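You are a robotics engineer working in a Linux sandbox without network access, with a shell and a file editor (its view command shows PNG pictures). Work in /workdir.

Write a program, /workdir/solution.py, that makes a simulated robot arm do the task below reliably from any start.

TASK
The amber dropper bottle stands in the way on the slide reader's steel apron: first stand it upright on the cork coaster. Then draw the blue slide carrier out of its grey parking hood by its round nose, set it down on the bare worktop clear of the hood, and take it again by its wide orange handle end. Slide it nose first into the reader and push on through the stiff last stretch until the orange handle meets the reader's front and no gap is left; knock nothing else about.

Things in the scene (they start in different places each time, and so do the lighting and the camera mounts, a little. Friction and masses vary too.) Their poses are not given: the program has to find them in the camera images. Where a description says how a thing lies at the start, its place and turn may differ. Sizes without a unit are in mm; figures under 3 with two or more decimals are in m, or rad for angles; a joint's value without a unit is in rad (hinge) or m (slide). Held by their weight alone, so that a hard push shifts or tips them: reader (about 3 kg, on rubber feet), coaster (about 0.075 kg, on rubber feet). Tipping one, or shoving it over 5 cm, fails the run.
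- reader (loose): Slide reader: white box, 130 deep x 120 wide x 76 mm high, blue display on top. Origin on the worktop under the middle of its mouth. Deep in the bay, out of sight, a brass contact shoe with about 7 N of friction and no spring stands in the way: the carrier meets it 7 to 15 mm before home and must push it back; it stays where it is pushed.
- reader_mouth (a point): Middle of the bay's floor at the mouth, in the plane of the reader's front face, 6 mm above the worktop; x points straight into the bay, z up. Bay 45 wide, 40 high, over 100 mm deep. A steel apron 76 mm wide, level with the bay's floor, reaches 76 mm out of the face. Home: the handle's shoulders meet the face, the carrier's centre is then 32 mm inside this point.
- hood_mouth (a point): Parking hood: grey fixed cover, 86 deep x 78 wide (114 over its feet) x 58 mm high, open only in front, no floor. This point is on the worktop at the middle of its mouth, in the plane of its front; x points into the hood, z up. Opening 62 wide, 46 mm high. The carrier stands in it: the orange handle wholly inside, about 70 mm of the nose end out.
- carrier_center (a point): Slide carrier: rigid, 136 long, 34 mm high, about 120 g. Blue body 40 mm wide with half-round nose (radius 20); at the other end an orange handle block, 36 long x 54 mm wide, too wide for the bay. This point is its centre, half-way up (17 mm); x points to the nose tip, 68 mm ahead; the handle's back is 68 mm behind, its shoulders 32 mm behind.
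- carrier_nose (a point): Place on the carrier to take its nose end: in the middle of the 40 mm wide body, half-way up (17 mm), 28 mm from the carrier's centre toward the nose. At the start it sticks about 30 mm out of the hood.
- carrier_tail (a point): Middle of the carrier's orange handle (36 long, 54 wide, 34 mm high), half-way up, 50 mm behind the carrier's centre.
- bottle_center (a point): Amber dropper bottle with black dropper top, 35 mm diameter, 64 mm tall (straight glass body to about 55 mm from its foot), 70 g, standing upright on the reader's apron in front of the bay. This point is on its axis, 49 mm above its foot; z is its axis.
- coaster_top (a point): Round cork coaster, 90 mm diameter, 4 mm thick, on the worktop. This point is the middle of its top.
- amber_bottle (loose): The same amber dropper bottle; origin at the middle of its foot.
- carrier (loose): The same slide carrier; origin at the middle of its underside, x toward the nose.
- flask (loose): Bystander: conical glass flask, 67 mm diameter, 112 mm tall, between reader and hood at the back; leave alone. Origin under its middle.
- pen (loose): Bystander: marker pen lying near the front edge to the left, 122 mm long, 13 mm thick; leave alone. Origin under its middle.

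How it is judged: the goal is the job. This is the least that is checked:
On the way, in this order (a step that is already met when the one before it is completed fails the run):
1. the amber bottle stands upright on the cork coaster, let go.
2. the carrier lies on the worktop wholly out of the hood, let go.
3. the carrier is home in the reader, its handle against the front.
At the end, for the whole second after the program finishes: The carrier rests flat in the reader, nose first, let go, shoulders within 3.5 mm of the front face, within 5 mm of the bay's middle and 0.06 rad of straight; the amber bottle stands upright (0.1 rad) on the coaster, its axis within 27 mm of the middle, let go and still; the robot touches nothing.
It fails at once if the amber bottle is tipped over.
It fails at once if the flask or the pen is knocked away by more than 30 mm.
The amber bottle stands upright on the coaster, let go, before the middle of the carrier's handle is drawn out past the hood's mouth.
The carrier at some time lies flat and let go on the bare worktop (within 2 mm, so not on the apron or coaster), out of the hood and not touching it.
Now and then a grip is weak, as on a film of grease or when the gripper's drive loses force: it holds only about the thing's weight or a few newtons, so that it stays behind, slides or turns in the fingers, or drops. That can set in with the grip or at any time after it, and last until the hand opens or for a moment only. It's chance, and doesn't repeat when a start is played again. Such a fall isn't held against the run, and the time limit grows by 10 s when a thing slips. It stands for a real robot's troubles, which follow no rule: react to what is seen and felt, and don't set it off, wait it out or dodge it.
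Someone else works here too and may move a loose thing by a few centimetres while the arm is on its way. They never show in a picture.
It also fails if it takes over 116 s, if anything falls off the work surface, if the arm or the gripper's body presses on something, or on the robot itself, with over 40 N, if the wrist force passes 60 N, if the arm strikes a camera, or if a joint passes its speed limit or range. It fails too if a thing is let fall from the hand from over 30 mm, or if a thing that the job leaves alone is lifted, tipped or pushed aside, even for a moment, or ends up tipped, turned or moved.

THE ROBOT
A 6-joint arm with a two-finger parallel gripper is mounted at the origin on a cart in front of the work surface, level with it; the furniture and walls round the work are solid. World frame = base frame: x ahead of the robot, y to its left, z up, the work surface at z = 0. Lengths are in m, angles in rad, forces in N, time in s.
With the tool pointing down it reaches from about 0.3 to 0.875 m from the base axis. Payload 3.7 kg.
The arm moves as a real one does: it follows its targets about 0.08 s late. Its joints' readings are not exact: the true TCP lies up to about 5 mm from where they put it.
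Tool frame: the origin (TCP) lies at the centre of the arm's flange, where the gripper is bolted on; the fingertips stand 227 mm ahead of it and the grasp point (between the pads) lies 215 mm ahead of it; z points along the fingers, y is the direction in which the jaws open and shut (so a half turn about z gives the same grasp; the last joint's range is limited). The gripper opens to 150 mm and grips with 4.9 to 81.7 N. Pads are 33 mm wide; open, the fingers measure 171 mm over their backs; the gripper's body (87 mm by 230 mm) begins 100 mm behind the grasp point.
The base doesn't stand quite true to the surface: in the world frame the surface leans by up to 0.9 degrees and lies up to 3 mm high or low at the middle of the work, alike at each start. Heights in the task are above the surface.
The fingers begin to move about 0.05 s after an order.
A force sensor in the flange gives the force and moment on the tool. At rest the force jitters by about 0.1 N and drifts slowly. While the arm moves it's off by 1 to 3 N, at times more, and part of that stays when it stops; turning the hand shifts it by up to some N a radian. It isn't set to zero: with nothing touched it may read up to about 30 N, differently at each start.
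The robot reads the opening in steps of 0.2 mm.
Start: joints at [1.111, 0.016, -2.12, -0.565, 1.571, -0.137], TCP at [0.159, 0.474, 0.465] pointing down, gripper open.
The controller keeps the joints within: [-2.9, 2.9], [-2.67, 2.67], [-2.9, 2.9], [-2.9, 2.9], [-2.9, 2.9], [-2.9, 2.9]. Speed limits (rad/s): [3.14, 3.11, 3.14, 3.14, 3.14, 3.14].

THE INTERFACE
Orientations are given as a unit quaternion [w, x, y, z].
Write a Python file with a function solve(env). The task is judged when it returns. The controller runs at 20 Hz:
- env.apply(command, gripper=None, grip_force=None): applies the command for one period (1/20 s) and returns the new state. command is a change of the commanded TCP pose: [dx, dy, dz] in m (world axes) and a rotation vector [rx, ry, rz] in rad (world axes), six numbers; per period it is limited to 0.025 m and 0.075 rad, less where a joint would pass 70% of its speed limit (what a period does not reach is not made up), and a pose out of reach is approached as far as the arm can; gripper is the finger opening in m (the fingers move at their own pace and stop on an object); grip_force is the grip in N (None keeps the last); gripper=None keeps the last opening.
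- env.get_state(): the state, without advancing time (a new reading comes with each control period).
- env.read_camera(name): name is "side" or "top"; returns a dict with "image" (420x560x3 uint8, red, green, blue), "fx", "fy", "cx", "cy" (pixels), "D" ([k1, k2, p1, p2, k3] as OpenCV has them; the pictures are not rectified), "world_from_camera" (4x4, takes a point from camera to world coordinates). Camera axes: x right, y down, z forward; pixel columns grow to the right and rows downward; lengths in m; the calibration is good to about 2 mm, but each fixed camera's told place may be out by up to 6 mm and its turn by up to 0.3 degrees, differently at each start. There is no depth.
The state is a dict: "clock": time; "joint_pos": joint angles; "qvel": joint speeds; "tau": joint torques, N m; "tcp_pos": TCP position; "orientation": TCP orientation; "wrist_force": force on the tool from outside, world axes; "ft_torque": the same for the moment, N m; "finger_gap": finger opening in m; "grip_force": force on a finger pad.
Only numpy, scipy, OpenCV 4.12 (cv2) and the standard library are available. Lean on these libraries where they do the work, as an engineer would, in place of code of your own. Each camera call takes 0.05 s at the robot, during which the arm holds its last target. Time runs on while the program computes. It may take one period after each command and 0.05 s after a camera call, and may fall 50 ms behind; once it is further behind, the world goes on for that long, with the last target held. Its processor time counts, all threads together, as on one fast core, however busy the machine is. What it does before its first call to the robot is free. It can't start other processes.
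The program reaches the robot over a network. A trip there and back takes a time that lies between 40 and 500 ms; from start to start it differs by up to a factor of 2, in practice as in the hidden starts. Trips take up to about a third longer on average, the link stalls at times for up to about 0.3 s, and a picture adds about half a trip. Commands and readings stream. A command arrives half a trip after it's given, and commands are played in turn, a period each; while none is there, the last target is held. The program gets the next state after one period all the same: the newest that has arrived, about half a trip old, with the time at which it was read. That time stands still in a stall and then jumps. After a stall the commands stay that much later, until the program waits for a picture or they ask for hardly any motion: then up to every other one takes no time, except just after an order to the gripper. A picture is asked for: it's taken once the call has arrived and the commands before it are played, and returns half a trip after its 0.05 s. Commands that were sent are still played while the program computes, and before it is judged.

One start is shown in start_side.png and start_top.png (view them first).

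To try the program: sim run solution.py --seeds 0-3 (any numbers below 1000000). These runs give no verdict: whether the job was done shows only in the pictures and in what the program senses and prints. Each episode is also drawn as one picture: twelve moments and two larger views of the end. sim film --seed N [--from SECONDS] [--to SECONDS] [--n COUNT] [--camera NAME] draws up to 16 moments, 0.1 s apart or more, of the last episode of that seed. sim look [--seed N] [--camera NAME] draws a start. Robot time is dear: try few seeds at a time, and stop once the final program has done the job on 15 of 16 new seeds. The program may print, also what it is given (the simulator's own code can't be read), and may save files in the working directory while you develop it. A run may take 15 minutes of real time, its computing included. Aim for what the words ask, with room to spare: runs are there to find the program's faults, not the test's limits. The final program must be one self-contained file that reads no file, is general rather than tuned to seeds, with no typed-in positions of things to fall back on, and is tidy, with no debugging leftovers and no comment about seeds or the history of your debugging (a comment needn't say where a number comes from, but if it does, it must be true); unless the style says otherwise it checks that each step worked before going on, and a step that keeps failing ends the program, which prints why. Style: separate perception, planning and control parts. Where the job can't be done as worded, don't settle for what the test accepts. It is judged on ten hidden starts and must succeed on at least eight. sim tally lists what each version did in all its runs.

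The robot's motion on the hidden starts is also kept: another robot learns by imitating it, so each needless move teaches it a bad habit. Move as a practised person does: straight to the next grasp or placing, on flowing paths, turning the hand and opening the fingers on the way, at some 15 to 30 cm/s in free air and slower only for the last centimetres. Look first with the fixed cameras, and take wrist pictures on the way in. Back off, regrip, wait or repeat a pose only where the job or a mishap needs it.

View /workdir/start_side.png

View /workdir/start_top.png

```bash
cd /workdir; ls -la; sim --help; sim run --help; sim look --help; sim film --help; nproc; python3 -V
```

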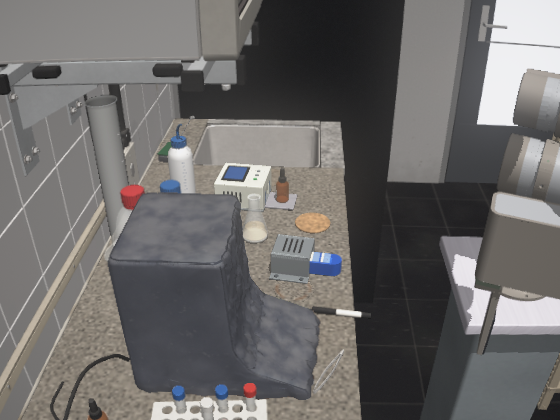

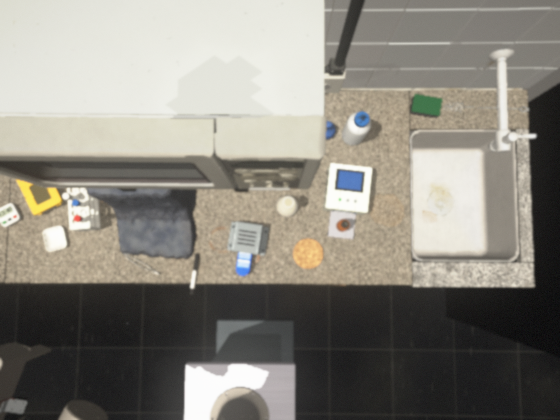

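```text
total 576
drwxr-xr-x  3 agent agent   4096 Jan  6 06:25 .
drwxr-xr-x 23 root  root    4096 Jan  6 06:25 ..
drwxr-xr-x  2 agent agent   4096 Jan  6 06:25 pics
-rw-r--r--  1 agent agent 275451 Jan  1  1970 start_side.png
-rw-r--r--  1 agent agent 297018 Jan  1  1970 start_top.png
usage: sim [-h] {run,look,film,tally} ...

positional arguments:
  {run,look,film,tally}

options:
  -h, --help            show this help message and exit
usage: sim run [-h] [--seeds SEEDS] [--film] program

positional arguments:
  program

options:
  -h, --help     show this help message and exit
  --seeds SEEDS
  --film
usage: sim look [-h] [--seed SEED] [--camera CAMERA]

options:
  -h, --help       show this help message and exit
  --seed SEED
  --camera CAMERA
usage: sim film [-h] [--seed SEED] [--from START] [--to STOP] [--n N]
                [--camera CAMERA]

options:
  -h, --help       show this help message and exit
  --seed SEED
  --from START
  --to STOP
  --n N
  --camera CAMERA
4
Python 3.13.15
```

```bash
cd /workdir; mkdir -p data; cat > grab.py <<'E'
import numpy as np, pickle, time, os
def solve(env):
    s=env.get_state(); print(s)
    d={'s':s}
    for n in ['side','top']:
        d[n]=[env.read_camera(n) for _ in range(2)]
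        print({k:v for k,v in d[n][0].items() if k!='image'})
    print(env.get_state()['clock'])
    k=0
    while os.path.exists(f'/workdir/data/g{k}.pkl'): k+=1
    pickle.dump(d,open(f'/workdir/data/g{k}.pkl','wb'))
    print(k)
E
sim run grab.py --seeds 0-1; ls data pics; sim look --seed 2; python3 -c "import cv2,scipy,matplotlib"
```

```text
seed 0: ran (2.31 s)
  peaks (forces smoothed over 0.04 s; joint_speed as a share of its limit): {'wrist_N': 0.02, 'joint_speed': 0.0}
  printed:
    {'clock': 0.0, 'joint_pos': array([ 1.11119409,  0.01617276, -2.12046576, -0.56427608,  1.57079743,
           -0.13680377]), 'qvel': array([ 1.22741307e-03, -2.80992596e-03, -2.29267152e-03, -1.08227262e-03,
           -1.79248551e-03,  2.97900813e-05]), 'tau': array([ 2.29115921e-01, -2.10559574e+01,  1.67650749e+01, -4.79272547e+00,
            1.91831004e-03,  1.13409220e-02]), 'tcp_pos': array([0.158501  , 0.47400181, 0.46477575]), 'orientation': array([ 3.66098160e-04,  8.11548190e-01,  5.84284967e-01, -6.92207737e-04]), 'wrist_force': array([ 2.50162114,  4.16335793, -6.93249471]), 'ft_torque': array([ 0.10324923, -0.14019392, -0.04548265]), 'grip_force': 0.0, 'finger_gap': 0.149919}
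    {'fx': 560.6075047286057, 'fy': 560.6075047286057, 'cx': 282.4199524261575, 'cy': 212.69219616239963, 'D': array([-0.18482421,  0.        ,  0.        ,  0.        ,  0.        ]), 'world_from_camera': array([[-0.99691891, -0.02020794,  0.07579128,  0.44379136],
           [-0.07510037,  0.52480148, -0.84790527,  0.99276152],
           [-0.02264096, -0.85098475, -0.52470215,  0.76483842],
           [ 0.        ,  0.        ,  0.        ,  1.        ]])}
    {'fx': 463.96633900349826, 'fy': 463.96633900349826, 'cx': 277.11381460222105, 'cy': 218.87726739059346, 'D': array([0.03462838, 0.        , 0.        , 0.        , 0.        ]), 'world_from_camera': array([[ 0.00265628, -0.99655355,  0.08290938,  0.45482487],
           [-0.99999179, -0.00290089, -0.00283   , -0.10282551],
           [ 0.00306076, -0.08290118, -0.99655307,  1.37749441],
           [ 0.        ,  0.        ,  0.        ,  1.        ]])}
    0.9417
    1
seed 1: ran (2.9 s)
  peaks (forces smoothed over 0.04 s; joint_speed as a share of its limit): {'wrist_N': 0.02, 'joint_speed': 0.0}
  printed:
    {'clock': 0.0, 'joint_pos': array([ 1.11119563,  0.01617418, -2.12046792, -0.56427762,  1.57079787,
           -0.13679968]), 'qvel': array([-0.00016391, -0.00182914, -0.00199593, -0.00032865,  0.00207913,
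            0.00178532]), 'tau': array([  0.23515025, -21.09244698,  16.77884737,  -4.78859298,
             0.03266791,   0.02612338]), 'tcp_pos': array([0.15850019, 0.47400194, 0.46477432]), 'orientation': array([ 3.66383208e-04,  8.11548932e-01,  5.84283934e-01, -6.93207409e-04]), 'wrist_force': array([ 0.44186246, -4.42875417, -1.80004077]), 'ft_torque': array([-0.0330449 ,  0.02440867, -0.04391854]), 'grip_force': 0.0, 'finger_gap': 0.149919}
    {'fx': 560.6075047286057, 'fy': 560.6075047286057, 'cx': 282.4199524261575, 'cy': 212.69219616239963, 'D': array([-0.18482421,  0.        ,  0.        ,  0.        ,  0.        ]), 'world_from_camera': array([[-0.99810503, -0.01652047,  0.05927417,  0.46110902],
           [-0.05882339,  0.5388926 , -0.84031814,  0.99778694],
           [-0.01805996, -0.84221247, -0.5388432 ,  0.78823193],
           [ 0.        ,  0.        ,  0.        ,  1.        ]])}
    {'fx': 463.96633900349826, 'fy': 463.96633900349826, 'cx': 277.11381460222105, 'cy': 218.87726739059346, 'D': array([0.03462838, 0.        , 0.        , 0.        , 0.        ]), 'world_from_camera': array([[-0.01937164, -0.99810768,  0.05835928,  0.45465196],
           [-0.99978879,  0.01893739, -0.00798501, -0.1135226 ],
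           [ 0.00686473, -0.05850164, -0.99826371,  1.37302393],
           [ 0.        ,  0.        ,  0.        ,  1.        ]])}
    1.4833
    0
2 run
data:
g0.pkl
g1.pkl

pics:
picture: /workdir/pics/look_1.png
Traceback (most recent call last):
  File "<string>", line 1, in <module>
    import cv2,scipy,matplotlib
ModuleNotFoundError: No module named 'matplotlib'
```

```bash
cd /workdir; cat > v.py <<'E'
import pickle,cv2,numpy as np,sys
rows=[]
for f in sys.argv[1:]:
    d=pickle.load(open(f,'rb'))
    a=d['side'][0]['image'][140:330,190:390]; b=d['top'][0]['image'][130:320,190:390]
    rows.append(np.hstack([cv2.resize(x,None,fx=4,fy=4,interpolation=cv2.INTER_CUBIC) for x in (a,b)]))
    print(np.std(d['top'][0]['image'].astype(float)-d['top'][1]['image']),np.std(d['side'][0]['image'].astype(float)-d['side'][1]['image']))
cv2.imwrite('v.png',np.vstack(rows)[...,::-1])
E
python3 v.py data/g0.pkl data/g1.pkl
```

View /workdir/v.png

View /workdir/pics/look_1.png

```text
1.88906730550985 0.6653242176752078
1.6789483528844624 0.7935377730507504
```

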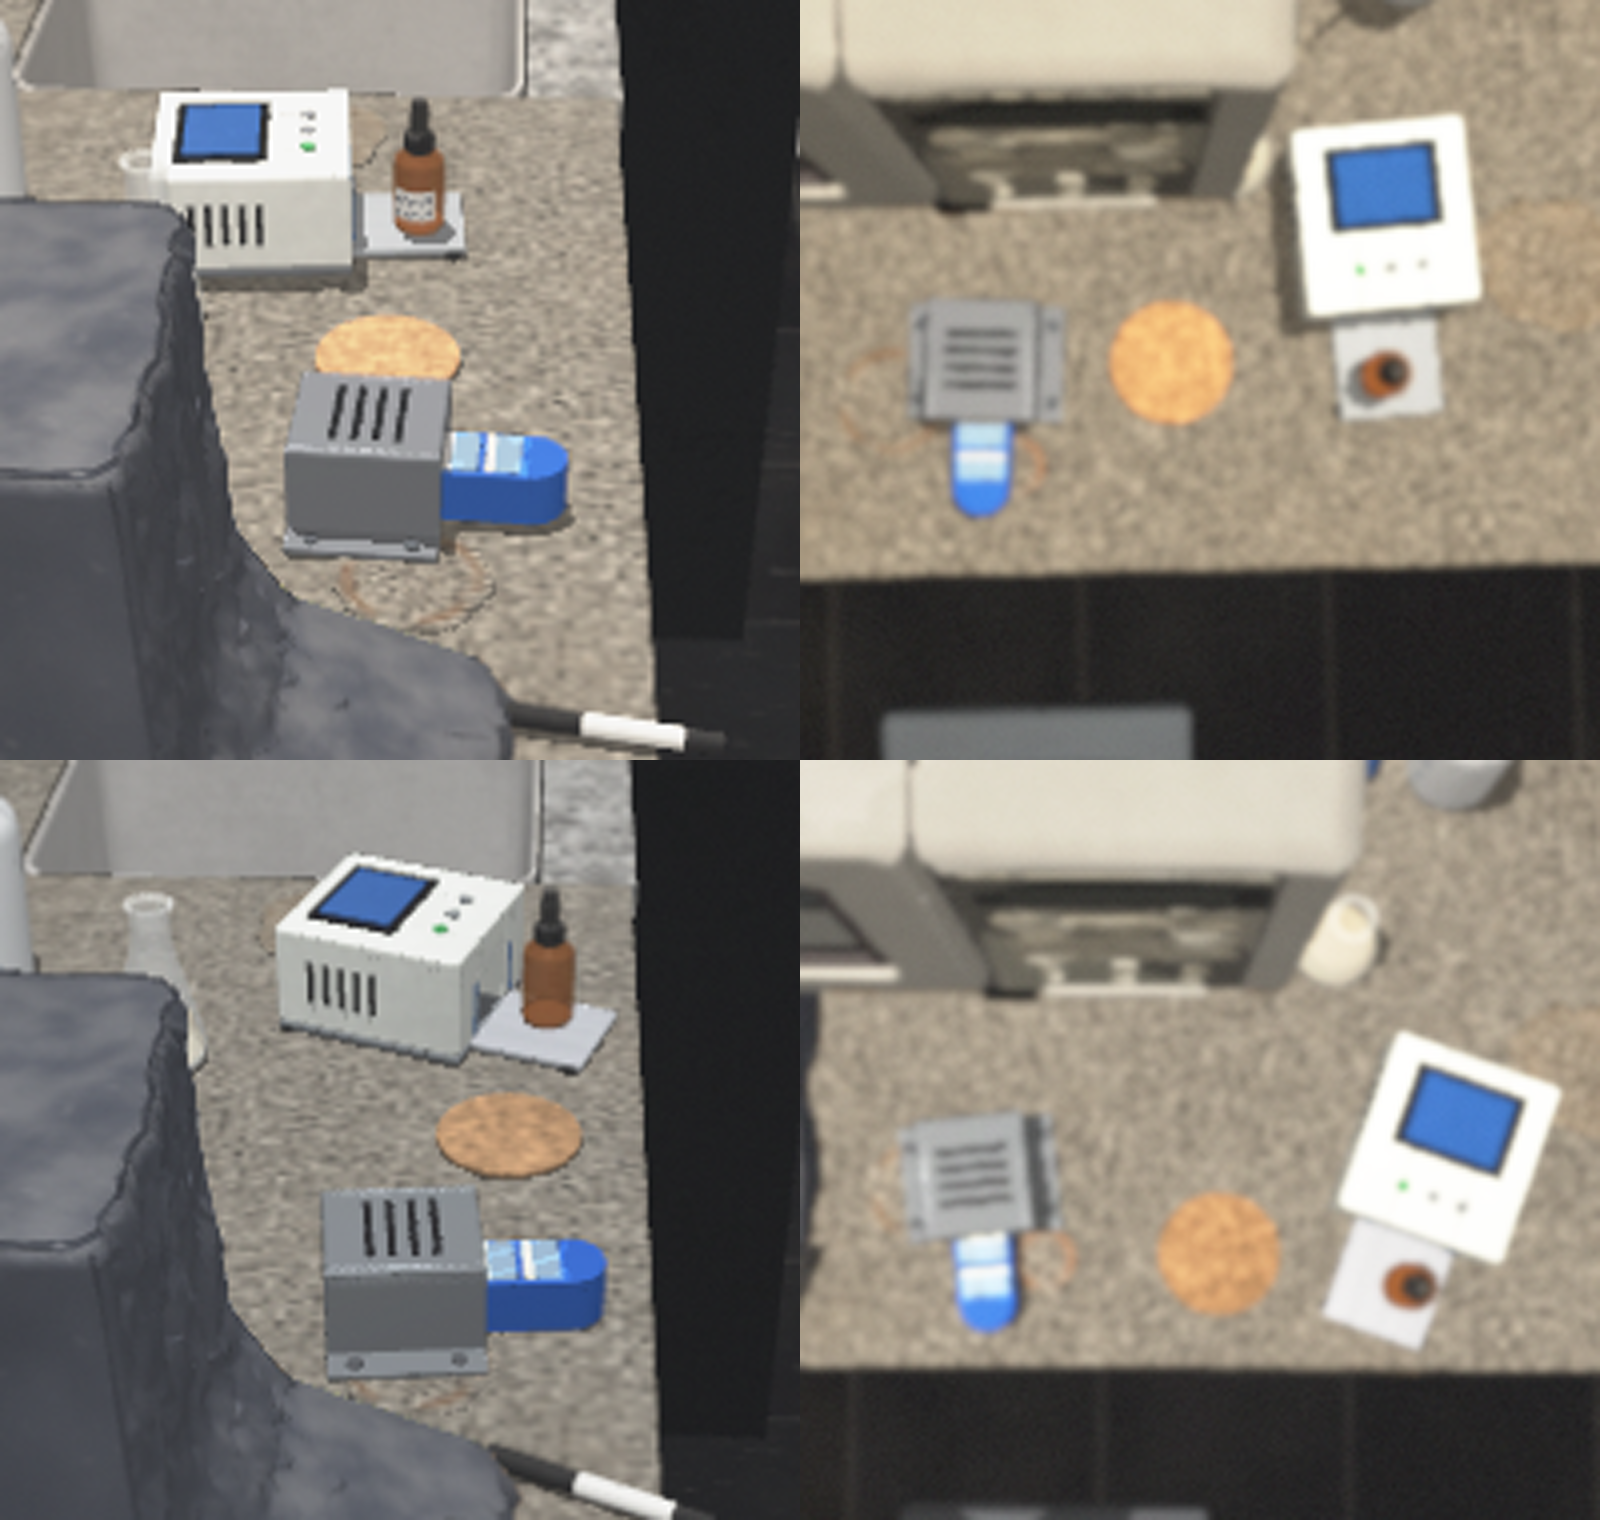

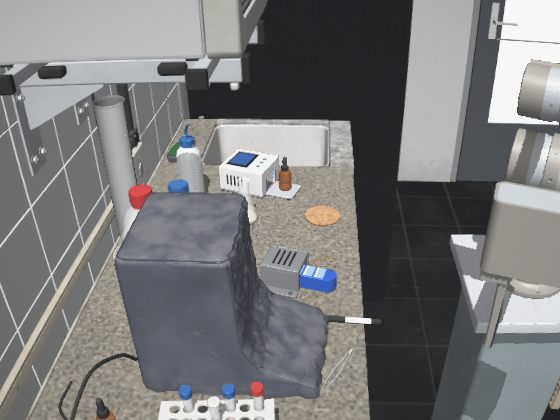

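```bash
cd /workdir; cat > grab.py <<'E'
import numpy as np, pickle
def solve(env):
    d={'s':env.get_state()}
    for n in ['side','top']:
        d[n]=[env.read_camera(n)]
    k='%08d'%(abs(d['top'][0]['world_from_camera'][0,3])*1e8)
    pickle.dump(d,open(f'/workdir/data/h{k}.pkl','wb'))
    print(k,env.get_state()['clock'])
E
sim run grab.py --seeds 2-15 | grep -v -e peaks -e printed | paste - -
cat > util.py <<'E'
import pickle,cv2,numpy as np,glob
def proj(c,P):
    T=np.linalg.inv(c['world_from_camera']); P=np.asarray(P,float); q=P@T[:3,:3].T+T[:3,3]
    x=q[...,:2]/q[...,2:]; r=(x*x).sum(-1,keepdims=True); x=x*(1+c['D'][0]*r)
    return x*[c['fx'],c['fy']]+[c['cx'],c['cy']]
def ray(c,uv):
    K=np.array([[c['fx'],0,c['cx']],[0,c['fy'],c['cy']],[0,0,1]])
    p=cv2.undistortPoints(np.array(uv,float).reshape(-1,1,2),K,c['D']).reshape(-1,2)
    return np.c_[p,np.ones(len(p))]@c['world_from_camera'][:3,:3].T
def back(c,uv,z):
    d=ray(c,uv);o=c['world_from_camera'][:3,3]
    return o+d*((z-o[2])/d[:,2:])
def tri(c1,u1,c2,u2):
    A=np.zeros((3,3));b=np.zeros(3)
    for c,u in((c1,u1),(c2,u2)):
        d=ray(c,u)[0];d/=np.linalg.norm(d);M=np.eye(3)-np.outer(d,d);A+=M;b+=M@c['world_from_camera'][:3,3]
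    return np.linalg.solve(A,b)
def ortho(c,z,x0=.3,x1=.8,y0=-.5,y1=.25,res=.0015):
    X,Y=np.meshgrid(np.arange(x1,x0,-res),np.arange(y1,y0,-res),indexing='ij')
    uv=proj(c,np.stack([X,Y,X*0+z],-1)).astype(np.float32)
    return cv2.remap(c['image'],uv[...,0],uv[...,1],cv2.INTER_CUBIC)
def load(): return [pickle.load(open(f,'rb')) for f in sorted(glob.glob('/workdir/data/[gh]*.pkl'))]
E
python3 - <<'E'
from util import *
D=load();ims=[]
for d in D:
    im=ortho(d['top'][0],0)
    for x in np.arange(.4,.8,.1): im[int((.8-x)/.0015),::4]=(255,0,0)
    for y in np.arange(-.4,.25,.1): im[::4,int((.25-y)/.0015)]=(255,0,0)
    ims.append(im)
cv2.imwrite('v.png',np.vstack([np.hstack(ims[i:i+4]) for i in range(0,16,4)])[...,::-1])
ims=[cv2.resize(d['side'][0]['image'][140:330,180:400],None,fx=2.2,fy=2.2,interpolation=cv2.INTER_CUBIC) for d in D]
cv2.imwrite('w.png',np.vstack([np.hstack(ims[i:i+4]) for i in range(0,16,4)])[...,::-1])
E
```

View /workdir/v.png

View /workdir/w.png

```text
seed 2: ran (1.84 s)	    44059678 0.4667
seed 3: ran (1.82 s)	    45590384 0.45
seed 4: ran (2.06 s)	    45688052 0.65
seed 5: ran (2.09 s)	    43096043 0.675
seed 6: ran (1.9 s)	    43872963 0.5167
seed 7: ran (2.18 s)	    45600916 0.75
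seed 8: ran (1.8 s)	    42992472 0.4333
seed 9: ran (1.81 s)	    42859320 0.4417
seed 10: ran (1.97 s)	    44352868 0.5833
seed 11: ran (1.87 s)	    43220407 0.4917
seed 12: ran (1.86 s)	    43551645 0.4833
seed 13: ran (2.09 s)	    45494509 0.675
seed 14: ran (2.01 s)	    43103144 0.6083
seed 15: ran (2.06 s)	    43480266 0.65
14 run
```

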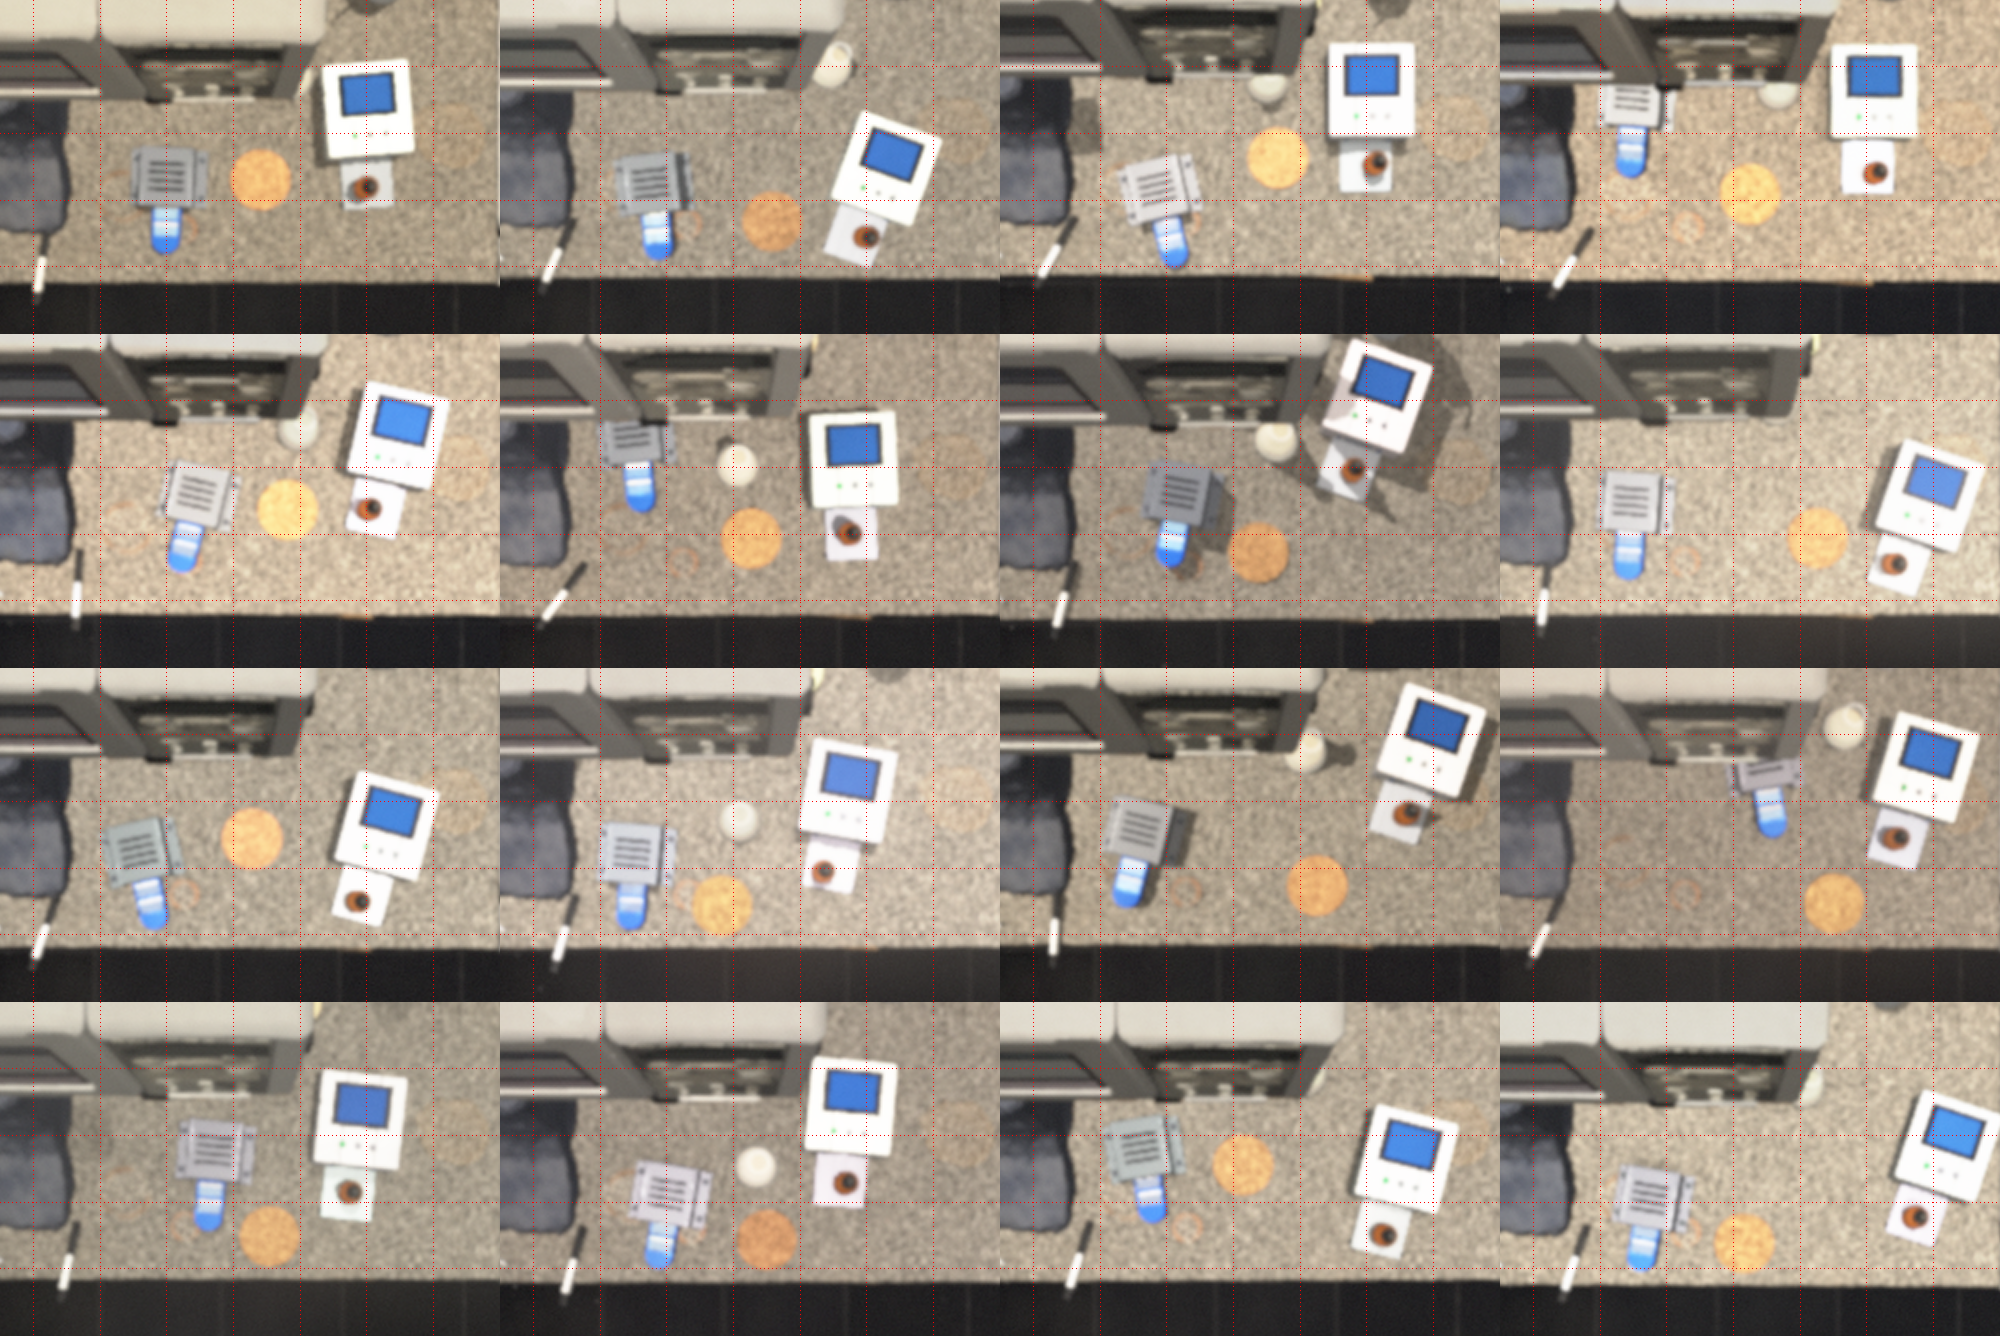

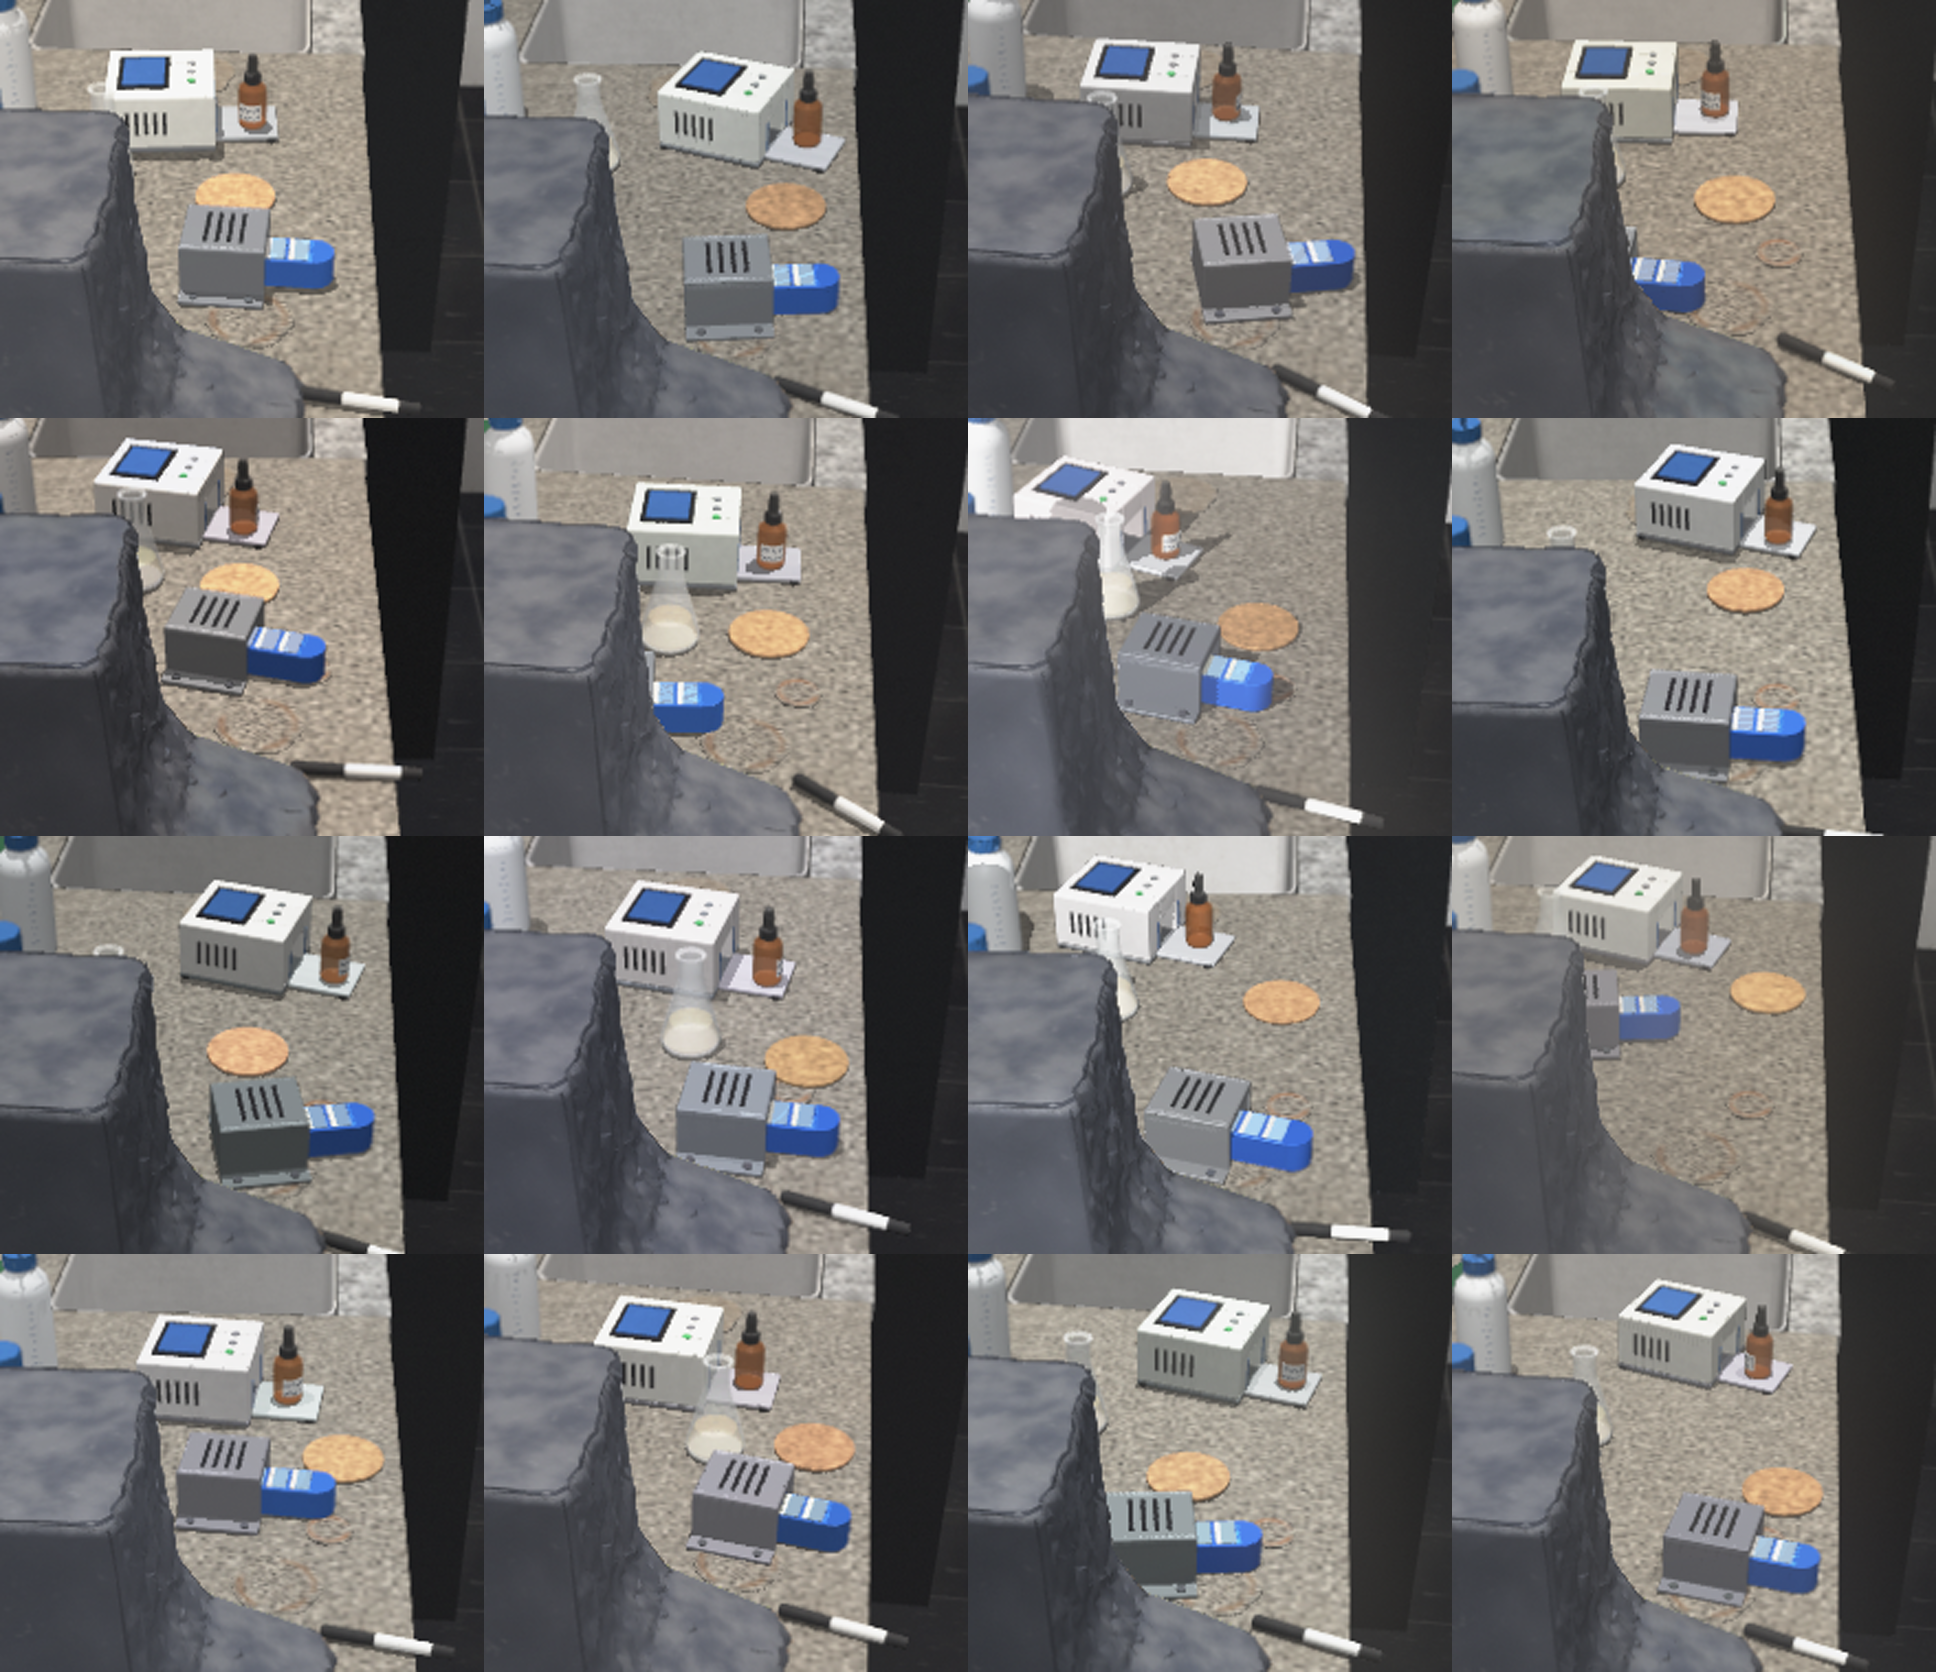

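```bash
cd /workdir; python3 - <<'E'
from util import *
D=load();d=D[1]
cv2.imwrite('v.png',cv2.resize(d['side'][0]['image'],None,fx=3,fy=3,interpolation=cv2.INTER_CUBIC)[...,::-1])
cv2.imwrite('w.png',cv2.resize(d['top'][0]['image'],None,fx=3,fy=3,interpolation=cv2.INTER_CUBIC)[...,::-1])
for n in ['side','top']:
    P=np.array([d[n][0]['world_from_camera'][:3,3] for d in D]);print(P.mean(0),P.std(0))
E
```

View /workdir/v.png

View /workdir/w.png

```text
[0.46004559 0.98986461 0.7764505 ] [0.01170702 0.01160342 0.00930645]
[ 0.44244397 -0.1183536   1.38579771] [0.01081813 0.00836478 0.01367208]
```

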